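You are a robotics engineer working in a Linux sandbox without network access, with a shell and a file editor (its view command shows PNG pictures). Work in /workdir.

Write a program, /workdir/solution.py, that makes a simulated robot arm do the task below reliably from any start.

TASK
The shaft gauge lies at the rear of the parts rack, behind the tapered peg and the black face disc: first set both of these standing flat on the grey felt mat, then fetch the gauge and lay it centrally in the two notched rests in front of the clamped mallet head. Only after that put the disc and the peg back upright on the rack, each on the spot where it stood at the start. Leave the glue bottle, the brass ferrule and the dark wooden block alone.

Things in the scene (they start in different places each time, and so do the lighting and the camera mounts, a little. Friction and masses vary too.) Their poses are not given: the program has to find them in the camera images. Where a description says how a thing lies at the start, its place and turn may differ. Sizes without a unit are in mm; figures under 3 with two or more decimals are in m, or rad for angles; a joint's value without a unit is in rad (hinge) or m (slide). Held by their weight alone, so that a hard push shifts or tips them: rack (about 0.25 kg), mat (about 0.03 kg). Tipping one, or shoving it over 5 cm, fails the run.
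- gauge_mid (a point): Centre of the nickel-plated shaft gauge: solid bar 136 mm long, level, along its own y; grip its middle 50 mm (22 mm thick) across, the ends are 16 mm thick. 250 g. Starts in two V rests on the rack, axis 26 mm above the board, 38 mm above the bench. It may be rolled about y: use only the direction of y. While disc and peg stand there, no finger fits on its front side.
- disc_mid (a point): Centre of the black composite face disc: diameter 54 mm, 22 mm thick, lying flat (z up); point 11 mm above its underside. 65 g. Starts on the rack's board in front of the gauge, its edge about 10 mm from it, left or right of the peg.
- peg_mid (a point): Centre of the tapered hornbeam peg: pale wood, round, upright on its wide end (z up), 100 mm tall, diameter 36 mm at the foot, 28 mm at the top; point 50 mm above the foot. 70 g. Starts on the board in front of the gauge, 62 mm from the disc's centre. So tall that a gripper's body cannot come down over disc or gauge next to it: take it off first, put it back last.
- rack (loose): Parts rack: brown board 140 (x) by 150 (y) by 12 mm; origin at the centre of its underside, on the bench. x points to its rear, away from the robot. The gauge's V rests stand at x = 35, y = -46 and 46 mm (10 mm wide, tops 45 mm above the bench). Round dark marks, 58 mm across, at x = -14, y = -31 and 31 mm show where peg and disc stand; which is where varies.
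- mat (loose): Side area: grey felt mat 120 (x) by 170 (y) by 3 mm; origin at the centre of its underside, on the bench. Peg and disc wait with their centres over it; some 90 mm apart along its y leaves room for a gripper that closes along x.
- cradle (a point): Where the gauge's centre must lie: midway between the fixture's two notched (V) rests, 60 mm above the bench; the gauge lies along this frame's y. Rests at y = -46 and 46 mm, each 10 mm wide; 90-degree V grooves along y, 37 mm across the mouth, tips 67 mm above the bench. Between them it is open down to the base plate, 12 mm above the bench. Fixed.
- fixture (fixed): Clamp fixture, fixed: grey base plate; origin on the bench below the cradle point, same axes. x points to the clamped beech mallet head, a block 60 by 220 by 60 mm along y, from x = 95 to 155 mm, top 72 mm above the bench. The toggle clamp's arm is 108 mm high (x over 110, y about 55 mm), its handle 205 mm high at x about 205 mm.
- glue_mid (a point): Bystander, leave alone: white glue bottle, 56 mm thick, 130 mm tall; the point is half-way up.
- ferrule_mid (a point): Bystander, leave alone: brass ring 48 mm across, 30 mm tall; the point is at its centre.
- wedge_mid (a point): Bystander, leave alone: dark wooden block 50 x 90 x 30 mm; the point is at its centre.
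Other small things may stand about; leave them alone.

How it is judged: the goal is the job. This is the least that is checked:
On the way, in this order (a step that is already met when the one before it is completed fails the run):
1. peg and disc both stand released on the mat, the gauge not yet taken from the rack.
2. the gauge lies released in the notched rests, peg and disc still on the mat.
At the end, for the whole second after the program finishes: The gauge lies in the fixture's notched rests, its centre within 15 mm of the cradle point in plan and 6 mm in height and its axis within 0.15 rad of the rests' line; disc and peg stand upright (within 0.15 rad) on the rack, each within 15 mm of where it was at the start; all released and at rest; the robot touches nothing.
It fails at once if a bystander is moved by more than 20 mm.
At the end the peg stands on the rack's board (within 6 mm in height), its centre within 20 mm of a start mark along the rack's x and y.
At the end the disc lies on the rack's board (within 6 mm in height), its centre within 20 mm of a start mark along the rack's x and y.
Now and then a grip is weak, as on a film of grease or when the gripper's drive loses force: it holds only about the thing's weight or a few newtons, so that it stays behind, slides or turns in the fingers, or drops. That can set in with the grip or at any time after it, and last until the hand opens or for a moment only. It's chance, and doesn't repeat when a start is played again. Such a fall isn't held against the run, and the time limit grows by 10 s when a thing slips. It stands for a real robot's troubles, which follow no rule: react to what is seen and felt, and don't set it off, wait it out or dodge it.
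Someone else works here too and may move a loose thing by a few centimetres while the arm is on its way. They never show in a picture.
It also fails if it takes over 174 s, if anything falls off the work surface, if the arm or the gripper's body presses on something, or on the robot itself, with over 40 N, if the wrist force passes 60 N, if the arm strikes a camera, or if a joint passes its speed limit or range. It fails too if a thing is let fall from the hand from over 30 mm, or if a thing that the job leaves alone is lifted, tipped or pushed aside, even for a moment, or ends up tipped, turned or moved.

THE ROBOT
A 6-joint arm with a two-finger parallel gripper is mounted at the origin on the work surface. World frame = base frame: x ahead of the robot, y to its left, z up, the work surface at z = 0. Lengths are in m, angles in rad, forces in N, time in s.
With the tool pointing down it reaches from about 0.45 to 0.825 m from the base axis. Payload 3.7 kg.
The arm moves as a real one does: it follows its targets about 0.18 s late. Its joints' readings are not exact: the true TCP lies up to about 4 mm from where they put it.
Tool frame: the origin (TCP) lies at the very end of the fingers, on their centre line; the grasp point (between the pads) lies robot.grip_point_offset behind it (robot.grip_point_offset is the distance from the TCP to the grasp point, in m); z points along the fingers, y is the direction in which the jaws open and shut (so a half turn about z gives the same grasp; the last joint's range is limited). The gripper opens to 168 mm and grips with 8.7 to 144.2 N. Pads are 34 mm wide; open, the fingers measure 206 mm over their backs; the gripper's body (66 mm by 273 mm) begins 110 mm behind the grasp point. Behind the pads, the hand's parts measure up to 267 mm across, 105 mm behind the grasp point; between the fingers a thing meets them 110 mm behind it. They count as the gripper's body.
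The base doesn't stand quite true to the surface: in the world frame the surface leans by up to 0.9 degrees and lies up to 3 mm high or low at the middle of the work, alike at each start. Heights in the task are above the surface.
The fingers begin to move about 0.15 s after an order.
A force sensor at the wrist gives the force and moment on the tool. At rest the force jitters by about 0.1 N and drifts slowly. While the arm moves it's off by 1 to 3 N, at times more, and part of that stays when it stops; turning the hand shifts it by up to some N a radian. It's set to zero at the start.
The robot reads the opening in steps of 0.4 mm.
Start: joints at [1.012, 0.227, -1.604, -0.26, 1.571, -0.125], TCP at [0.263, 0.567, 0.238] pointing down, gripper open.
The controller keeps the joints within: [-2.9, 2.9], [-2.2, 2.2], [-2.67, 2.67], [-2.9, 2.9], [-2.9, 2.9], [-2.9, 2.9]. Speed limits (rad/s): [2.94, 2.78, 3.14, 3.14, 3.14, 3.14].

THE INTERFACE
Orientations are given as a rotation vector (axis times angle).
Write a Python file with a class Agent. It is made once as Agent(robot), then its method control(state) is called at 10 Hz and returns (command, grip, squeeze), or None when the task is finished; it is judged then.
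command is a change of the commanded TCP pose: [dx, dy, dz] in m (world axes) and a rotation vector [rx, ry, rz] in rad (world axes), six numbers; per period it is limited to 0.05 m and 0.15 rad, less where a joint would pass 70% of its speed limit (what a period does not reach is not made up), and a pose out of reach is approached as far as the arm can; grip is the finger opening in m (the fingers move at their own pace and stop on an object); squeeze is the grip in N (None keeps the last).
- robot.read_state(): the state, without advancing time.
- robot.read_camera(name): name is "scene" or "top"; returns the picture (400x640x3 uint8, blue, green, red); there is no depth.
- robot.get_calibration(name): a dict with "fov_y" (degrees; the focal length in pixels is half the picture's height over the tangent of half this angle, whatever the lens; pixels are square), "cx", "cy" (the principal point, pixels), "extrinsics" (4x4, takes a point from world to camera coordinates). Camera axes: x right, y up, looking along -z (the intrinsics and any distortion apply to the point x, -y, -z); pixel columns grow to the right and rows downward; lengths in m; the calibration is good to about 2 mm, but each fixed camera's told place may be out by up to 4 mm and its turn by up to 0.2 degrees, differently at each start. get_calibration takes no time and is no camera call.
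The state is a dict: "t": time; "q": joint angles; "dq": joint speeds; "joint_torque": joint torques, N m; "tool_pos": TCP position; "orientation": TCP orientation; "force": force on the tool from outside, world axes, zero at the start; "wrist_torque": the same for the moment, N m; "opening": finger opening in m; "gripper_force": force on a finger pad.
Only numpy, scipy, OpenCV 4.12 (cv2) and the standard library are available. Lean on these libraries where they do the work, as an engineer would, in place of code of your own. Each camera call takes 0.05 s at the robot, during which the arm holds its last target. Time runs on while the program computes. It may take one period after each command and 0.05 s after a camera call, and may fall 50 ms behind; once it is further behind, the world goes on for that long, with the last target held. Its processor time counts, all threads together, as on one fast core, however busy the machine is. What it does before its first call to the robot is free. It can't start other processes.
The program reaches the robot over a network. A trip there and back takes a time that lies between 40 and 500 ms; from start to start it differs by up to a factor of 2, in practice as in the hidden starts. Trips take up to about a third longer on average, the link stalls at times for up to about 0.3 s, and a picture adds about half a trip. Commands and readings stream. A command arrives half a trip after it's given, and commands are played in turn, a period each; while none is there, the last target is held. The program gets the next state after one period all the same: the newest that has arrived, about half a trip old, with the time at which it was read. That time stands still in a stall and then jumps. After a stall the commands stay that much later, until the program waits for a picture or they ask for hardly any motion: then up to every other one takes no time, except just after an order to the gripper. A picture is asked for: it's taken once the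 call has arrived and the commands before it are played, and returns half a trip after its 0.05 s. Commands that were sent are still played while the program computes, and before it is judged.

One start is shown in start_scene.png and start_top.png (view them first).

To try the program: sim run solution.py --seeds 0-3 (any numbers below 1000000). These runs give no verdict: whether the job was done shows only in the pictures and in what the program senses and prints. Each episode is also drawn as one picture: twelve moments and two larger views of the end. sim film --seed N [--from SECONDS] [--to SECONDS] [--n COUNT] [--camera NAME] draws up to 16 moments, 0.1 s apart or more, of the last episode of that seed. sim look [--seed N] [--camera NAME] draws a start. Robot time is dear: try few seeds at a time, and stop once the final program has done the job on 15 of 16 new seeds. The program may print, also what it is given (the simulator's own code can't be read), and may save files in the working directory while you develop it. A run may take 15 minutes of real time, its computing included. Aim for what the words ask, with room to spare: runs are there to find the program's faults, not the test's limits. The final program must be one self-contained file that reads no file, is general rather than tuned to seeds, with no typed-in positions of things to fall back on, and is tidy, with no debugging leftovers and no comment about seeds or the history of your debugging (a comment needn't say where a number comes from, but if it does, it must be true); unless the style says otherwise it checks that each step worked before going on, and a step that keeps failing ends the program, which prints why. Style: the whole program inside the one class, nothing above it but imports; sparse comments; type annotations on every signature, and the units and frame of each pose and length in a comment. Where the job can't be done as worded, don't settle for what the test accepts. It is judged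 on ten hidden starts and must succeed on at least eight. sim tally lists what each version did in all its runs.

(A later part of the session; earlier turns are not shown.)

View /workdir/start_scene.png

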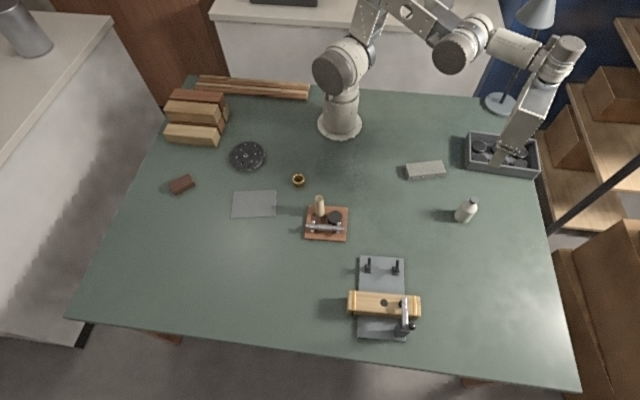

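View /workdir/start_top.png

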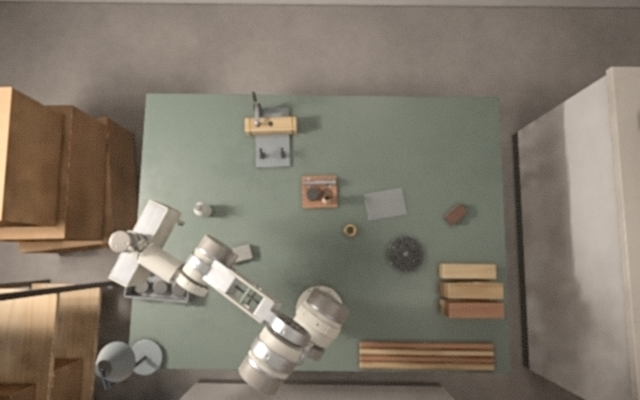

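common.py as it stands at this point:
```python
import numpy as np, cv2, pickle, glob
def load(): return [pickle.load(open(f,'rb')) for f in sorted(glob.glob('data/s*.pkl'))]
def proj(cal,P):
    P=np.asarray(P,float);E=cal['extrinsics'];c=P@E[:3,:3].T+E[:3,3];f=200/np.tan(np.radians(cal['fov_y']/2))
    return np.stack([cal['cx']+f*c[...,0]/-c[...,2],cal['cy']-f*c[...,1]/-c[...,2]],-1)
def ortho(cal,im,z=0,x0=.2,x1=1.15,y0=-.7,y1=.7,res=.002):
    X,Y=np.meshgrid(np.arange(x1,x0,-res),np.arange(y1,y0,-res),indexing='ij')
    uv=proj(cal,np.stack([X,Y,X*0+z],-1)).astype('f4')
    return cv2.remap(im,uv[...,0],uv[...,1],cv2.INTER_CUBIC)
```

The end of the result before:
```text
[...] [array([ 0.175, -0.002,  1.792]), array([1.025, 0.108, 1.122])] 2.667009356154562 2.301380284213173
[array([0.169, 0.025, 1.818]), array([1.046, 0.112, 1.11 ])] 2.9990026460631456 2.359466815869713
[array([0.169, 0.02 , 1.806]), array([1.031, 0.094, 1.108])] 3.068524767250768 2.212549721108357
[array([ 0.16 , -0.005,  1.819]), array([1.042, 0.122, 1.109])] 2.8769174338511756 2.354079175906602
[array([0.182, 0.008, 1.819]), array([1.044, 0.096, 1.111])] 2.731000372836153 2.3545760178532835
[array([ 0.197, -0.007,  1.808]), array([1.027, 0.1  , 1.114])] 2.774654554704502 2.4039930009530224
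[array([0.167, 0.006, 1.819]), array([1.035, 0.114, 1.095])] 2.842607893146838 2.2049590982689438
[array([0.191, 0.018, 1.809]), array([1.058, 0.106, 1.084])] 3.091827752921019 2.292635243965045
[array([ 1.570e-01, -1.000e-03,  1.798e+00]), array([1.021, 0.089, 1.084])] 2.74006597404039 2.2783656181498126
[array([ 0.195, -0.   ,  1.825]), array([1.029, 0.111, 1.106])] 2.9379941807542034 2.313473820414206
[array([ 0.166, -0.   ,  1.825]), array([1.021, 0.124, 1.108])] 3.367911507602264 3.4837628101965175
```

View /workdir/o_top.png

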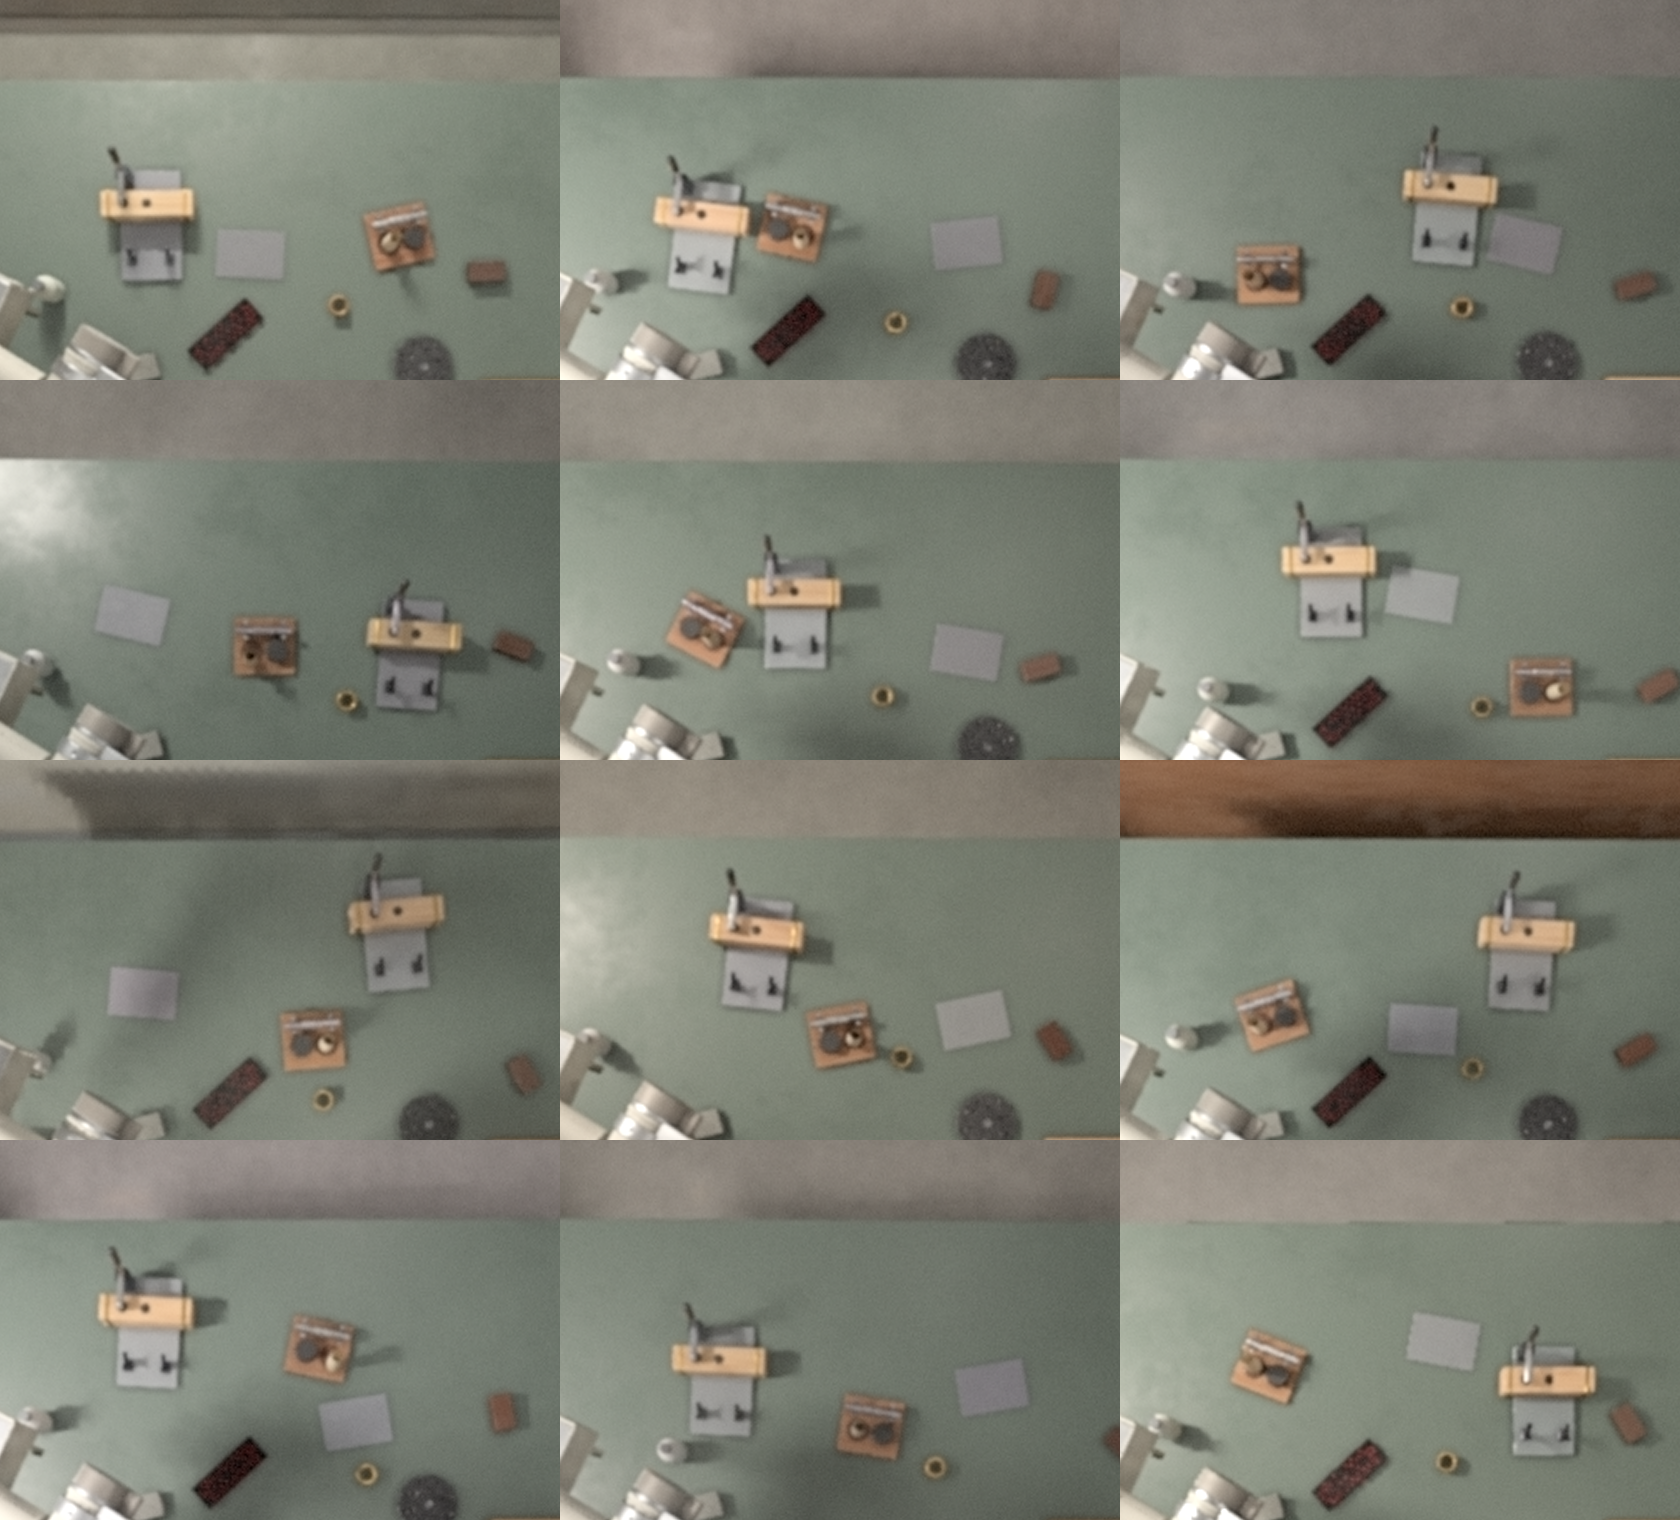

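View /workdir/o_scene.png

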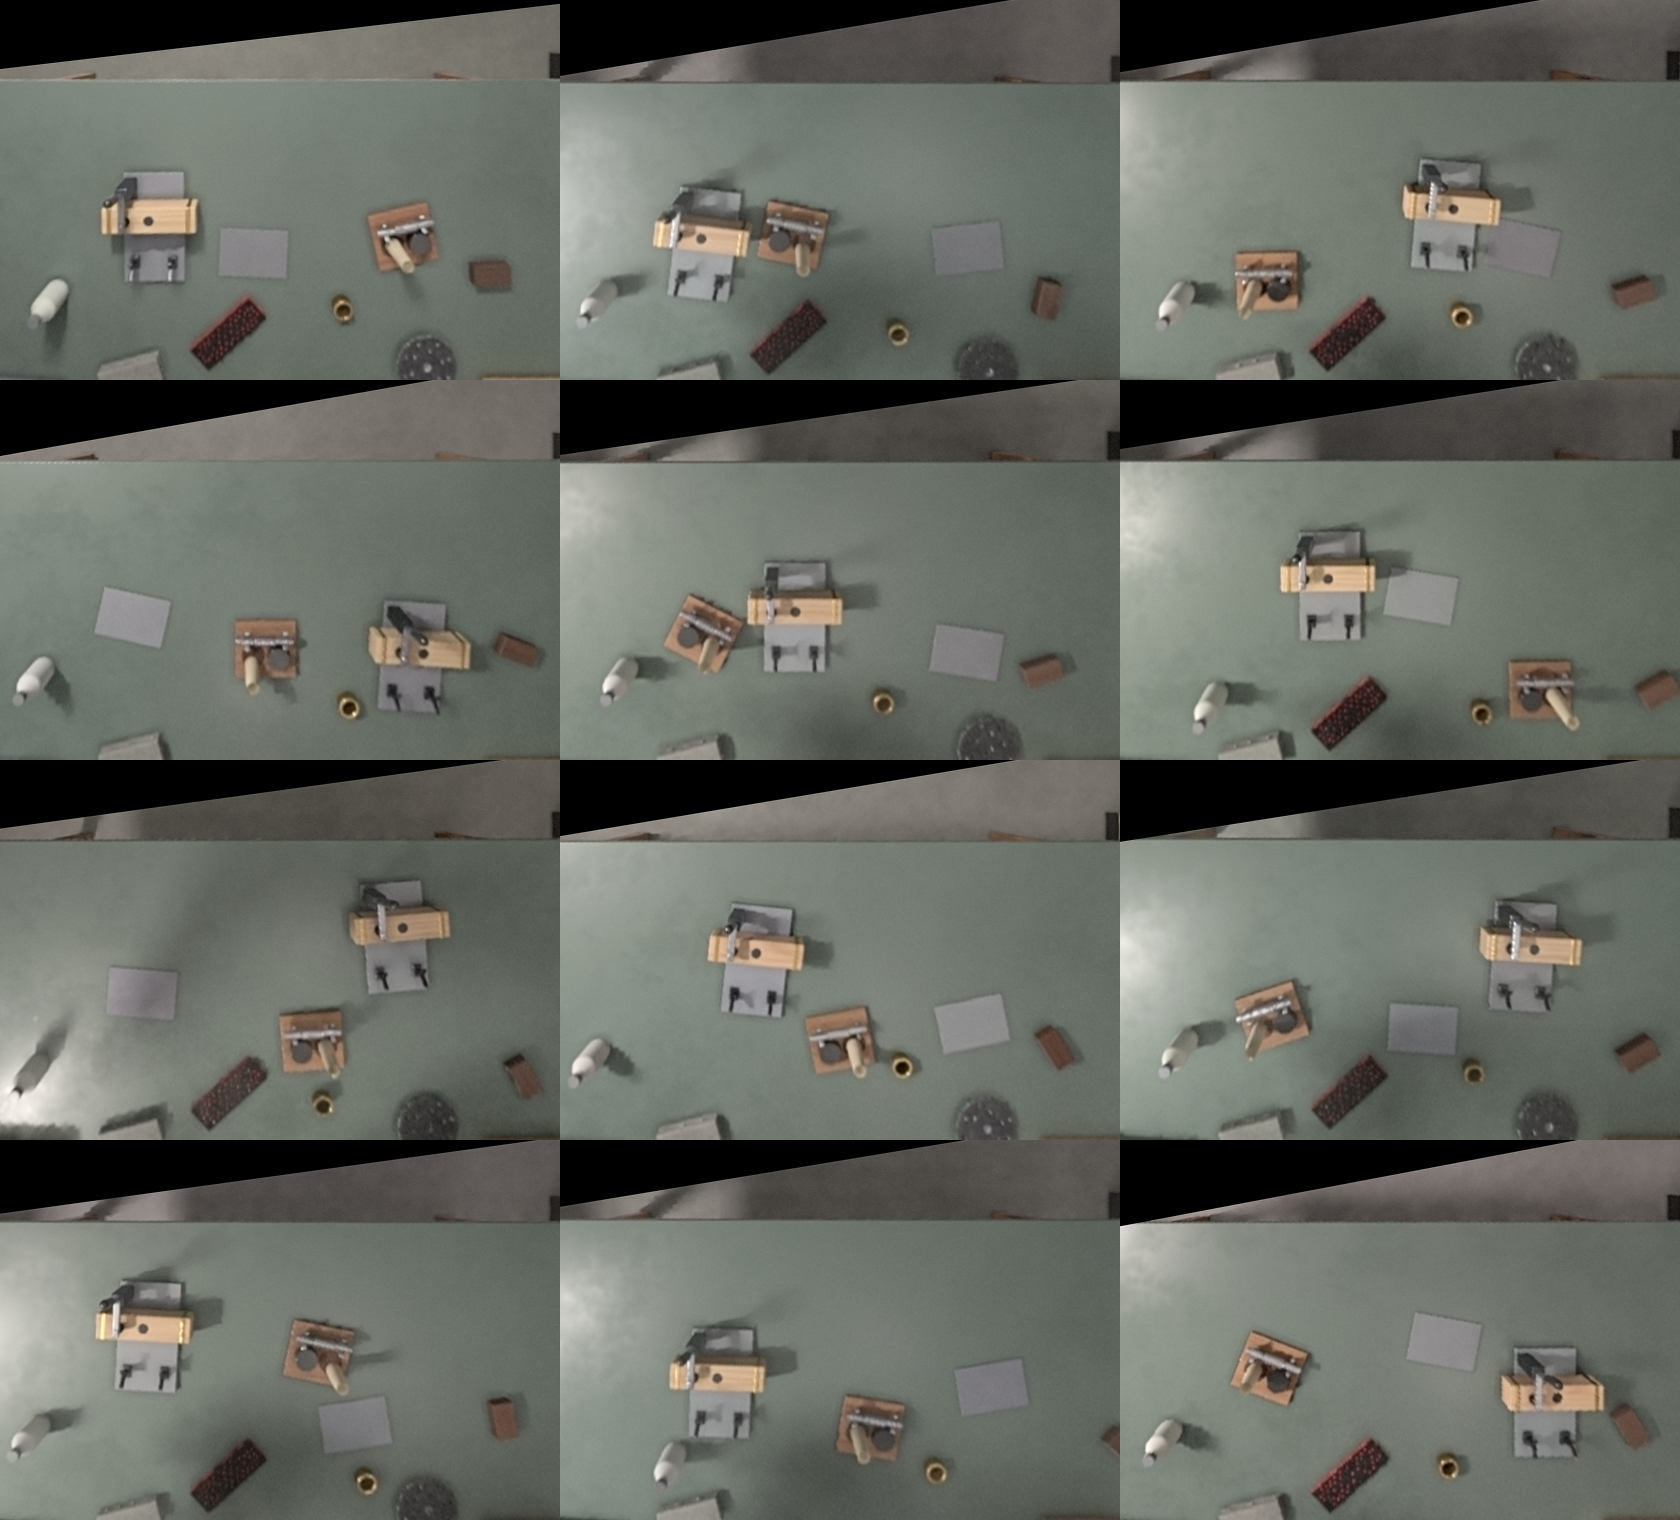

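```bash
cd /workdir; python3 -c "
from common import *
D=load()
rk=[(400,237),(793-560,228),(1268-1120,273),(265,647-380),(706-560,630-380),(1541-1120,687-380)]
fx=[(150,225),(707-560,235),(1446-1120,210),(410,655-380),(795-560,612-380),(1331-1120,580-380)]
for nm,L,h in (('rk',rk,.11),('fx',fx,.17)):
 rows=[]
 for c in ('top','scene'):
  ims=[]
  for d,(u,v) in zip(D,L):
    x=1.15-v*.0025;y=.7-u*.0025
    p=proj(d['cal_'+c],[x,y,.03]);r=h*(240 if c=='top' else 290)
    im=np.mean(d[c],0).astype('u1')
    M=np.array([[r/260,0,p[0]-r],[0,r/260,p[1]-r]])
    ims.append(cv2.warpAffine(im,M,(520,520),flags=cv2.INTER_CUBIC|cv2.WARP_INVERSE_MAP))
  rows+=[np.hstack(ims[:3]),np.hstack(ims[3:])]
 cv2.imwrite(nm+'.png',np.vstack([rows[0],rows[2],rows[1],rows[3]]))
"
```

View /workdir/rk.png

View /workdir/fx.png

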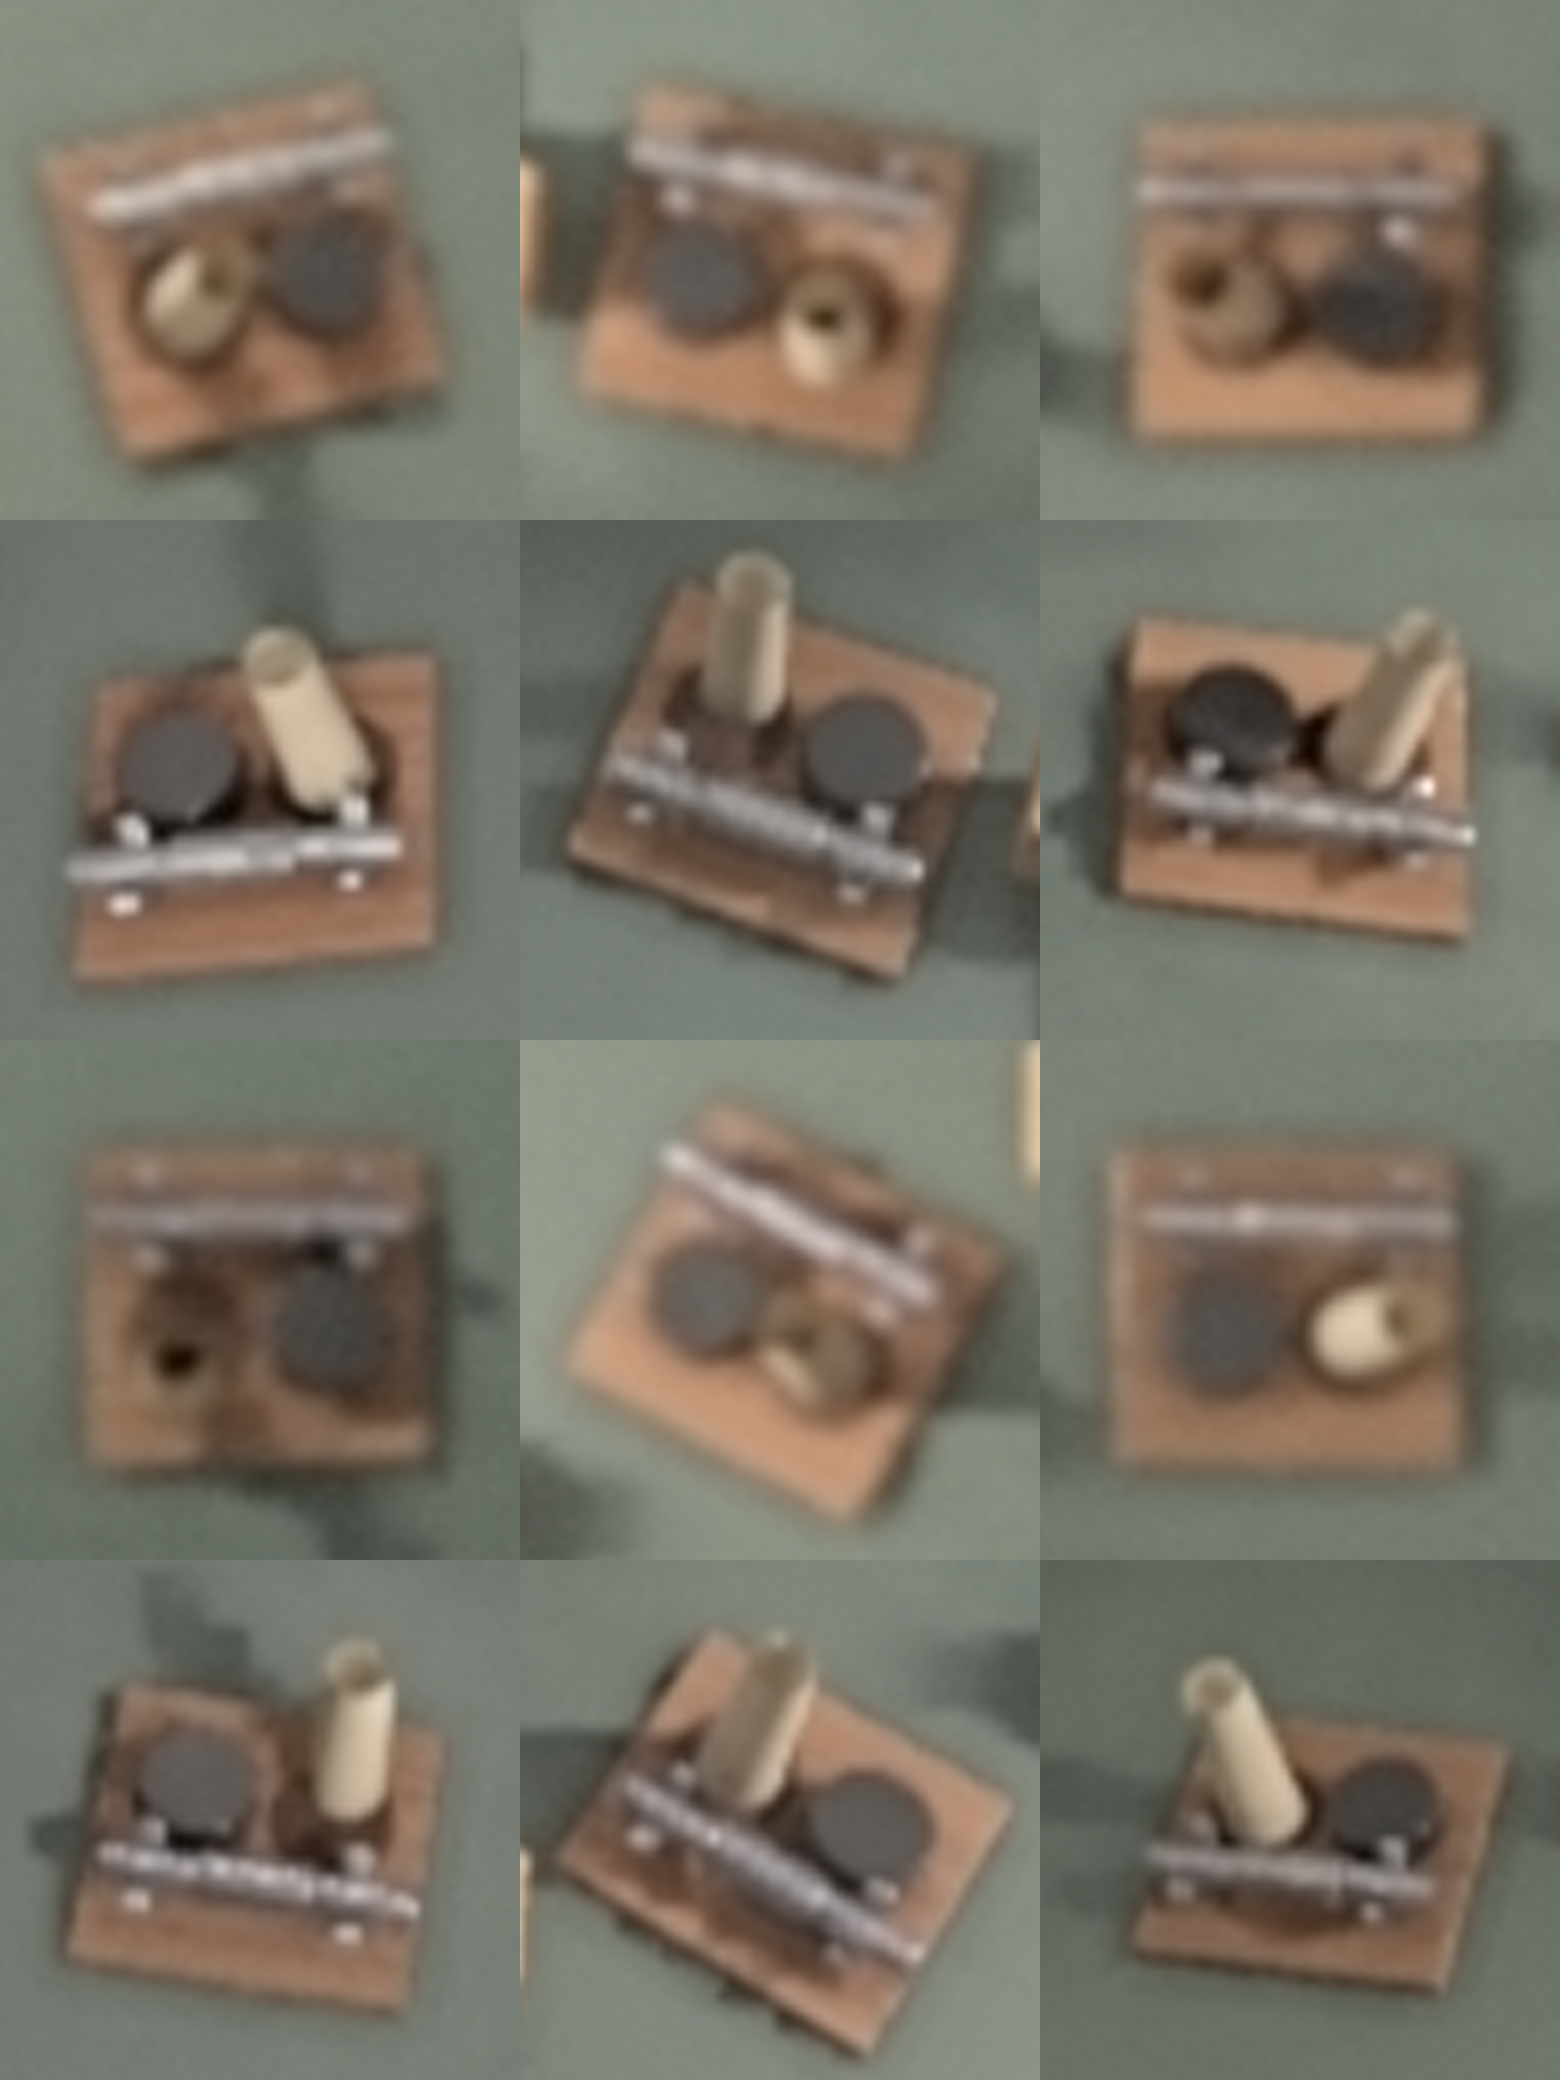

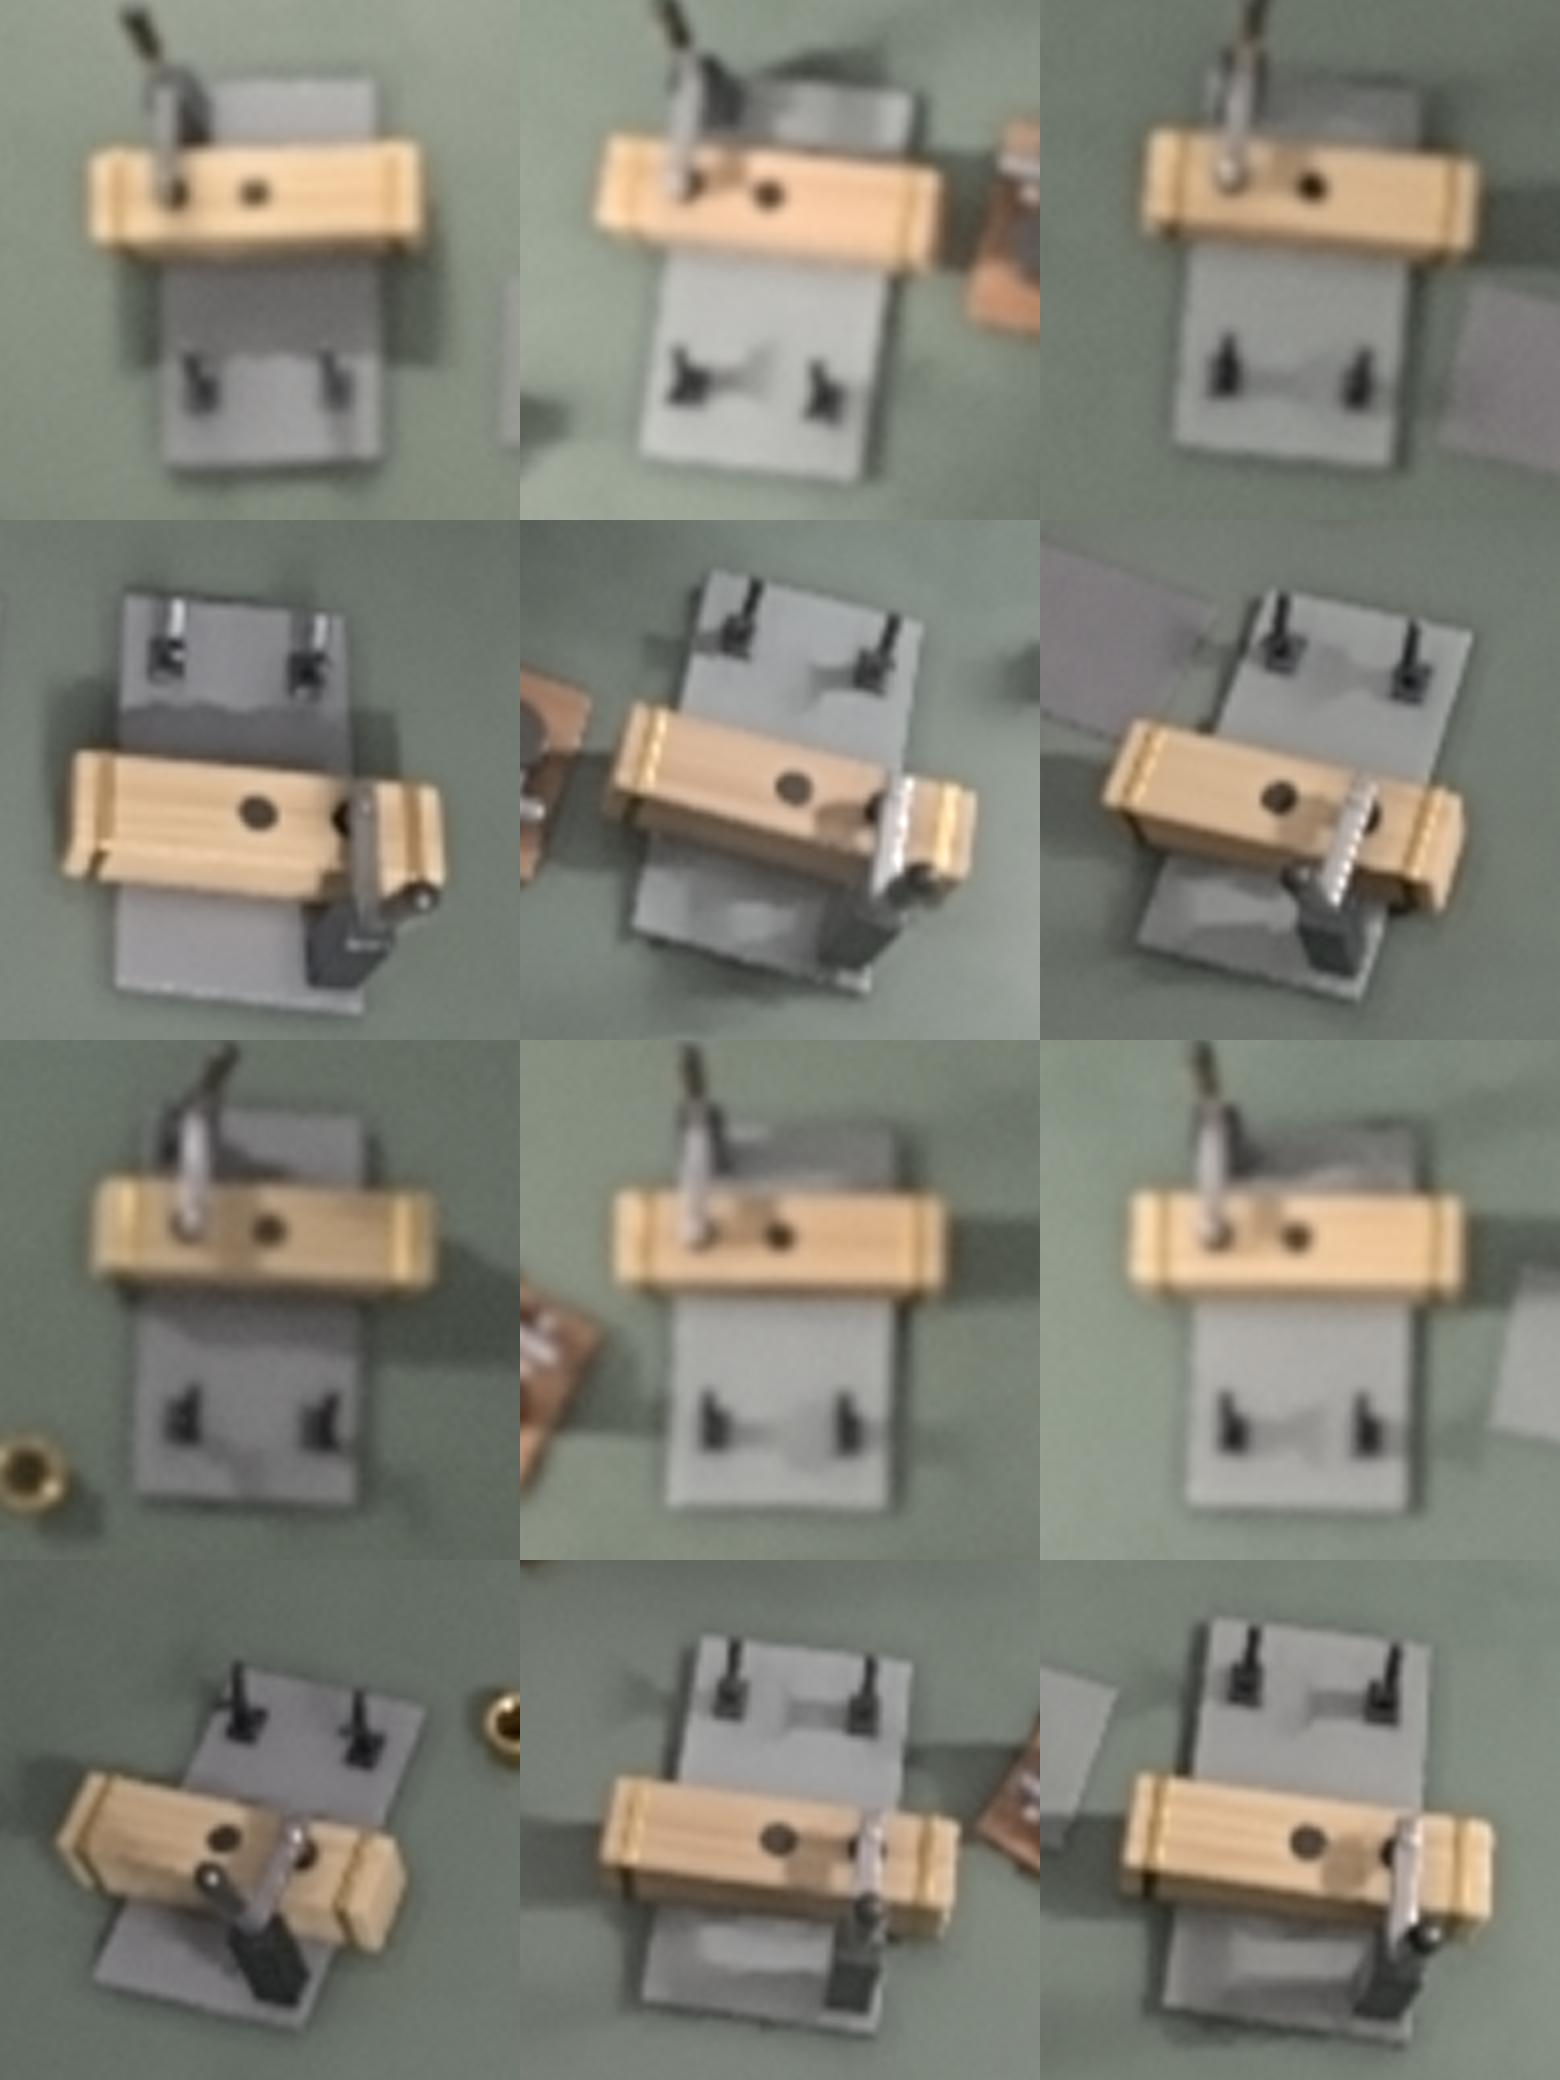

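```bash
cd /workdir; cat > probe.py <<'E'
import numpy as np, cv2, pickle
from scipy.spatial.transform import Rotation as R
def down(yaw): # yaw of jaw direction
    y=np.array([np.cos(yaw),np.sin(yaw),0]);z=np.array([0,0,-1.]);return R.from_matrix(np.c_[np.cross(y,z),y,z])
class Agent:
    def __init__(s, robot):
        s.r=robot;s.st=robot.read_state();s.p=s.st['tool_pos'].copy();s.R=R.from_rotvec(s.st['orientation']);s.g=.06;s.log=[];s.pics=[];s.gen=s.run()
    def control(s,st):
        s.st=st;s.log.append((st,s.p.copy(),s.R.as_rotvec()))
        c=next(s.gen,None)
        if c is None: pickle.dump((s.log,s.pics),open('probe.pkl','wb'));return None
        return c,s.g,20
    def move(s,p,Rn=None,v=.3):
        Rn=Rn or s.R;d=np.array(p)-s.p;w=(Rn*s.R.inv()).as_rotvec()
        n=int(max(np.linalg.norm(d)/v*15,np.linalg.norm(w)/1.0*15,2))+1
        u=np.linspace(0,1,n+1);u=np.diff(u*u*(3-2*u))
        for k in u:
            s.p=s.p+d*k;s.R=R.from_rotvec(w*k)*s.R;yield np.r_[d*k,w*k]
    def wait(s,n):
        for _ in range(n): yield np.zeros(6)
    def pic(s):
        yield from s.wait(5)
        s.pics.append((s.r.read_camera('scene'),s.r.read_camera('top'),s.r.read_state()))
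    def touch(s,x,y):
        yield from s.move([x,y,.2]);yield from s.move([x,y,.014]);yield from s.wait(10)
        f0=s.st['force'].copy();print('at',s.p,s.st['tool_pos']-s.p,f0)
        while s.st['force'][2]-f0[2]<3 and s.p[2]>-.015:
            s.p[2]-=.0004;yield np.r_[0,0,-.0004,0,0,0]
        print('touch',s.st['tool_pos'],s.p,s.st['force']-f0)
        yield from s.wait(8);print('   settled',s.st['tool_pos'],s.p,s.st['force']-f0)
        yield from s.move([x,y,.2])
    def run(s):
        yield from s.move([.5,.3,.28],down(-np.pi/2))
        yield from s.move([.53,-.3,.22]);yield from s.pic()
        yield from s.move([.53,-.3,.15]);yield from s.pic()
        yield from s.move([.53,-.3,.15],down(0));yield from s.pic()
        yield from s.move([.45,-.3,.15],down(0));yield from s.pic()
        yield from s.move([.45,-.3,.2],down(-np.pi/2))
        for xy in[(.7,-.35),(.76,0),(.5,-.1),(.4,-.42),(.41,.25)]:
            yield from s.touch(*xy)
        yield from s.move([.45,0,.2]);yield from s.pic()
        for x in(.42,.39,.36):
            yield from s.move([x,0,.2]);yield from s.wait(10);print(x,s.st['tool_pos'],s.st['q'])
        yield from s.move([.55,-.1,.2]);yield from s.pic()
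        s.g=.168;yield from s.wait(20);yield from s.move([.55,-.1,.2],R.from_rotvec([0,-.78,0])*s.R);yield from s.pic()
E
sim run probe.py --seeds 0; ls pics
```

```text
seed 0: stopped at 30.29 s: the force at the wrist passed 60 N (30.29 s)
  peaks (forces smoothed over 0.04 s; joint_speed as a share of its limit): {'wrist_N': 60.03, 'joint_speed': 0.36}
  printed:
    at [ 0.7   -0.35   0.014] [0.00012111 0.00011721 0.00029461] [ 1.07032002 -1.94538885 -0.75228627]
    touch [ 0.70011247 -0.34987747  0.00269554] [ 0.7    -0.35    0.0012] [-1.37167116  1.12382389  4.56103286]
       settled [ 0.7002747  -0.34997743  0.00256426] [ 0.7    -0.35    0.0012] [-18.44939233   8.78219738  22.51092985]
    at [7.60000000e-01 7.70371978e-34 1.40000000e-02] [2.52165808e-04 5.71790967e-05 5.96218386e-04] [ 1.52127444 -1.9406425  -0.00860933]
    touch [7.60182762e-01 1.37272152e-04 4.10526333e-03] [7.60000000e-01 7.70371978e-34 1.60000000e-03] [-8.99686652 -0.10625567  9.73815754]
seed 0 drawn, picture: /workdir/pics/film_13_0.png
1 run
film_13_0.png
look_1.png
```

View /workdir/pics/film_13_0.png

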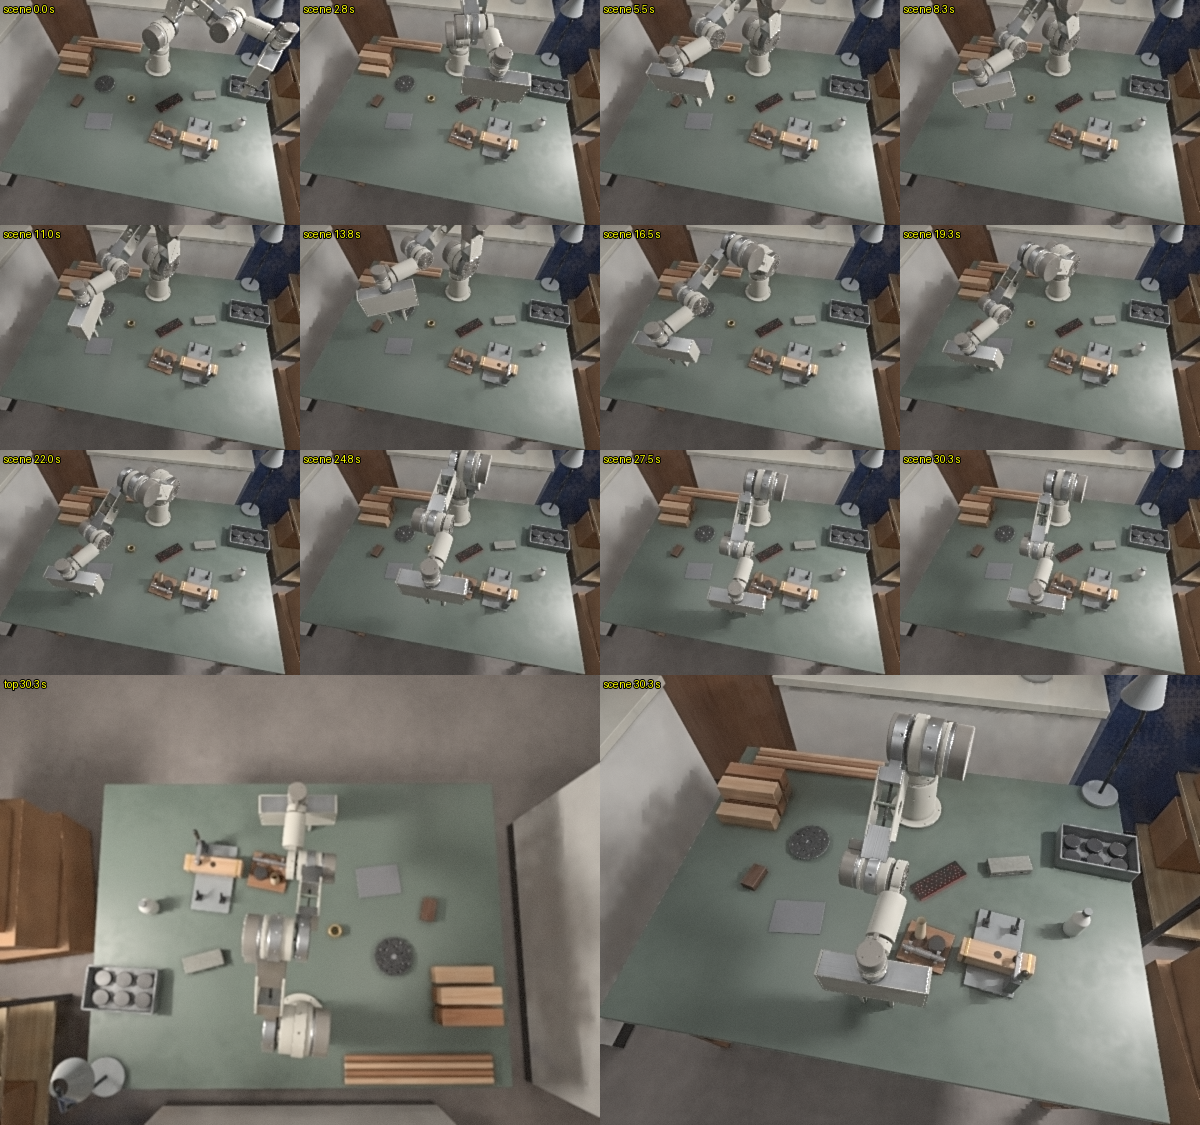

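```bash
cd /workdir; python3 - <<'E'
s=open('probe.py').read()
a=s.index("    def touch");b=s.index("    def run")
s=s[:a]+'''    def touch(s,x,y):
        yield from s.move([x,y,.2]);yield from s.move([x,y,.011]);yield from s.wait(8)
        f0=s.st['force'].copy()
        while s.st['force'][2]-f0[2]<1 and s.p[2]>-.012:
            s.p[2]-=.0001;yield np.r_[0,0,-.0001,0,0,0]
        print('touch',s.st['tool_pos'],s.p,s.st['force']-f0)
        s.p[2]+=.003;yield np.r_[0,0,.003,0,0,0]
        yield from s.move([x,y,.2])
        pickle.dump((s.log,s.pics),open('probe.pkl','wb'))
'''+'''    def run(s):
        yield from s.move([.45,.35,.28],down(-np.pi/2))
        yield from s.move([.565,.11,.26]);yield from s.pic()
        yield from s.move([.565,.11,.14]);yield from s.pic()
        yield from s.move([.5,.09,.16],down(0));yield from s.pic()
        yield from s.move([.45,.08,.16],down(0));yield from s.pic()
        yield from s.move([.45,0,.25],down(-np.pi/2))
        for x in(.42,.39,.36):
            yield from s.move([x,0,.2]);yield from s.wait(10);print(x,s.st['tool_pos'],s.st['q'])
        yield from s.move([.55,-.1,.2],v=.1);yield from s.wait(10);s.p=s.st['tool_pos'].copy()
        s.g=.168;yield from s.wait(20);yield from s.move([.55,-.1,.2],R.from_rotvec([0,-.78,0])*s.R);yield from s.pic()
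        s.g=.03;yield from s.move([.55,-.1,.2],down(-np.pi/2))
        for xy in[(.5,-.1),(.62,-.5)]:
            yield from s.touch(*xy)
        yield from s.move([.62,-.1,.3]);yield from s.move([.33,.4,.3]);
        yield from s.touch(.33,.4)
'''
open('probe.py','w').write(s)
E
sim run probe.py --seeds 0; python3 -c "
from common import *
log,pics=pickle.load(open('probe.pkl','rb'))
cv2.imwrite('p.png',np.vstack([np.hstack([p[0] for p in pics[:2]]),np.hstack([p[0] for p in pics[2:4]]),np.hstack([pics[4][0],pics[4][1]])]))
for st,p,r in log[:45]: print(round(st['t'],3),st['tool_pos'].round(4),p.round(4),st['force'].round(1),round(st['opening'],4))
"
```

View /workdir/p.png

```text
seed 0: ran (74.32 s)
  peaks (forces smoothed over 0.04 s; joint_speed as a share of its limit): {'wrist_N': 13.5, 'joint_speed': 0.69}
  printed:
    0.42 [4.20097270e-01 1.60536300e-04 2.00018892e-01] [-0.18641559 -0.38370707 -2.28748159 -0.33311288  1.57085266 -0.18638967]
    0.39 [3.90046518e-01 1.48484145e-04 1.99912559e-01] [-0.20099097 -0.50260605 -2.35167838 -0.27820097  1.57084277 -0.20098867]
    0.36 [3.60041989e-01 1.52560978e-04 1.99952527e-01] [-0.2179905  -0.63172147 -2.40735183 -0.20480497  1.57084277 -0.218006  ]
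    touch [ 5.01629316e-01 -1.00764551e-01  2.21228075e-04] [ 0.5    -0.1     0.0013] [-2.67692378 -0.29752329  3.57600702]
    touch [ 0.62157632 -0.50075081  0.00118475] [ 0.62   -0.5     0.0023] [-0.80975337  0.46759189  1.53080284]
    touch [ 0.33161574  0.39929475 -0.00164264] [ 0.33    0.4    -0.0005] [-1.56120891 -1.84206382  2.95321911]
seed 0 drawn, picture: /workdir/pics/film_14_0.png
1 run
0.0 [0.2626 0.567  0.2384] [0.2626 0.567  0.2384] [0. 0. 0.] 0.1679
0.042 [0.2626 0.567  0.2384] [0.2643 0.565  0.2387] [ 0.2 -0.2  0. ] 0.1679
0.142 [0.2626 0.567  0.2384] [0.269  0.5595 0.2398] [ 0.2  0.1 -0.1] 0.1679
0.25 [0.2632 0.5667 0.2391] [0.2765 0.5509 0.2414] [-0.6  0.7 -0.1] 0.1661
0.342 [0.2656 0.5643 0.2398] [0.2863 0.5396 0.2436] [-1.4  1.6  0. ] 0.1548
0.442 [0.2706 0.5582 0.2406] [0.298  0.5261 0.2462] [-0.3 -0.1  0.1] 0.1395
0.533 [0.2767 0.5513 0.242 ] [0.3112 0.5107 0.2491] [-0.7  1.6 -1.8] 0.1253
0.633 [0.2853 0.5413 0.2437] [0.3256 0.4941 0.2523] [-1.   1.8 -1.1] 0.11
0.75 [0.2983 0.5265 0.2467] [0.3408 0.4765 0.2557] [-2.1 -0.5  0.6] 0.0916
0.842 [0.3102 0.5129 0.2495] [0.3563 0.4585 0.2592] [-0.  -0.6 -0.3] 0.0774
0.942 [0.3244 0.4967 0.2528] [0.3719 0.4405 0.2626] [-0.3 -1.2 -1.1] 0.0636
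1.05 [0.3406 0.478  0.2566] [0.387  0.4229 0.266 ] [0.8 0.1 0.1] 0.0602
1.142 [0.3547 0.4617 0.2598] [0.4014 0.4063 0.2692] [1.3 0.5 0. ] 0.0602
1.242 [0.3702 0.4439 0.2633] [0.4147 0.3909 0.2721] [ 0.1  0.4 -0.2] 0.0598
1.333 [0.384  0.4278 0.2664] [0.4264 0.3774 0.2747] [-0.2 -0.5 -0.6] 0.0598
1.45 [0.4006 0.4081 0.2698] [0.4361 0.3661 0.2769] [ 1.6 -2.6  0.1] 0.0598
1.542 [0.4123 0.3936 0.2716] [0.4436 0.3574 0.2786] [ 1.2 -0.4 -0.5] 0.0598
1.65 [0.4249 0.3788 0.2744] [0.4483 0.3519 0.2796] [ 2.5 -0.7  0.8] 0.0598
1.733 [0.4332 0.3691 0.2762] [0.45 0.35 0.28] [ 3.1 -1.1 -0.2] 0.0598
1.842 [0.4416 0.3593 0.2781] [0.4517 0.3465 0.2797] [ 2.3 -2.2 -0.4] 0.0598
1.95 [0.4469 0.3536 0.2798] [0.4564 0.3367 0.2789] [ 3.2 -1.8 -0.3] 0.0598
2.042 [0.4491 0.3508 0.2801] [0.4636 0.3217 0.2776] [ 1.9 -1.2 -0.5] 0.0598
2.142 [0.4518 0.3466 0.2799] [0.4728 0.3024 0.276 ] [1.  0.5 0.2] 0.0598
2.242 [0.4559 0.3374 0.2786] [0.4835 0.28   0.2742] [ 1.3 -0.7 -0. ] 0.0598
2.342 [0.463  0.323  0.2776] [0.4953 0.2555 0.2721] [ 1.8  0.3 -0.4] 0.0598
2.442 [0.4722 0.3045 0.2765] [0.5075 0.23   0.27  ] [ 1.4  0.3 -1.2] 0.0598
2.55 [0.4836 0.2811 0.2748] [0.5197 0.2045 0.2679] [ 1.4 -1.1 -0.1] 0.0598
2.65 [0.4952 0.2572 0.2729] [0.5315 0.18   0.2658] [ 1.9 -1.4 -0.1] 0.0598
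2.725 [0.5042 0.2384 0.2715] [0.5422 0.1576 0.264 ] [ 2.5 -0.6 -2. ] 0.0598
2.842 [0.5184 0.209  0.2699] [0.5514 0.1383 0.2624] [ 1.6 -2.1  0.2] 0.0598
2.95 [0.5303 0.1824 0.2669] [0.5586 0.1233 0.2611] [ 2.5 -1.9  0.4] 0.0598
3.05 [0.5405 0.16   0.2645] [0.5633 0.1135 0.2603] [ 2.1 -3.5  0.7] 0.0598
3.133 [0.5482 0.1437 0.263 ] [0.565 0.11  0.26 ] [ 1.9 -2.6 -0.2] 0.0598
3.242 [0.5562 0.1267 0.2614] [0.565 0.11  0.26 ] [ 2.7 -3.3  0.1] 0.0598
3.35 [0.5614 0.1161 0.2604] [0.565 0.11  0.26 ] [ 2.  -3.9 -0. ] 0.0598
3.45 [0.5636 0.1121 0.26  ] [0.565 0.11  0.26 ] [ 1.6 -2.3  0.1] 0.0598
3.55 [0.5644 0.1113 0.2602] [0.565 0.11  0.26 ] [ 1.6 -1.5 -0.3] 0.0598
3.642 [0.5646 0.1113 0.2605] [0.565 0.11  0.26 ] [ 1.4 -1.6 -0.6] 0.0598
4.2 [0.5651 0.1101 0.2602] [0.565  0.11   0.2534] [ 1.5 -1.3 -0.1] 0.0598
4.308 [0.5652 0.1101 0.2602] [0.565  0.11   0.2362] [ 1.3 -1.4 -1.1] 0.0598
4.408 [0.5664 0.1102 0.2592] [0.565  0.11   0.2128] [ 1.2 -1.   1.5] 0.0598
4.5 [0.5667 0.1102 0.252 ] [0.565  0.11   0.1872] [ 1.8 -1.7  1.4] 0.0598
4.617 [0.5669 0.1102 0.2331] [0.565  0.11   0.1638] [ 1.6 -2.1  1.3] 0.0598
4.708 [0.5668 0.1102 0.2128] [0.565  0.11   0.1466] [ 1.4 -2.8  1.2] 0.0598
4.817 [0.5663 0.1102 0.1865] [0.565 0.11  0.14 ] [ 2.1 -2.1 -1.2] 0.0598
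```

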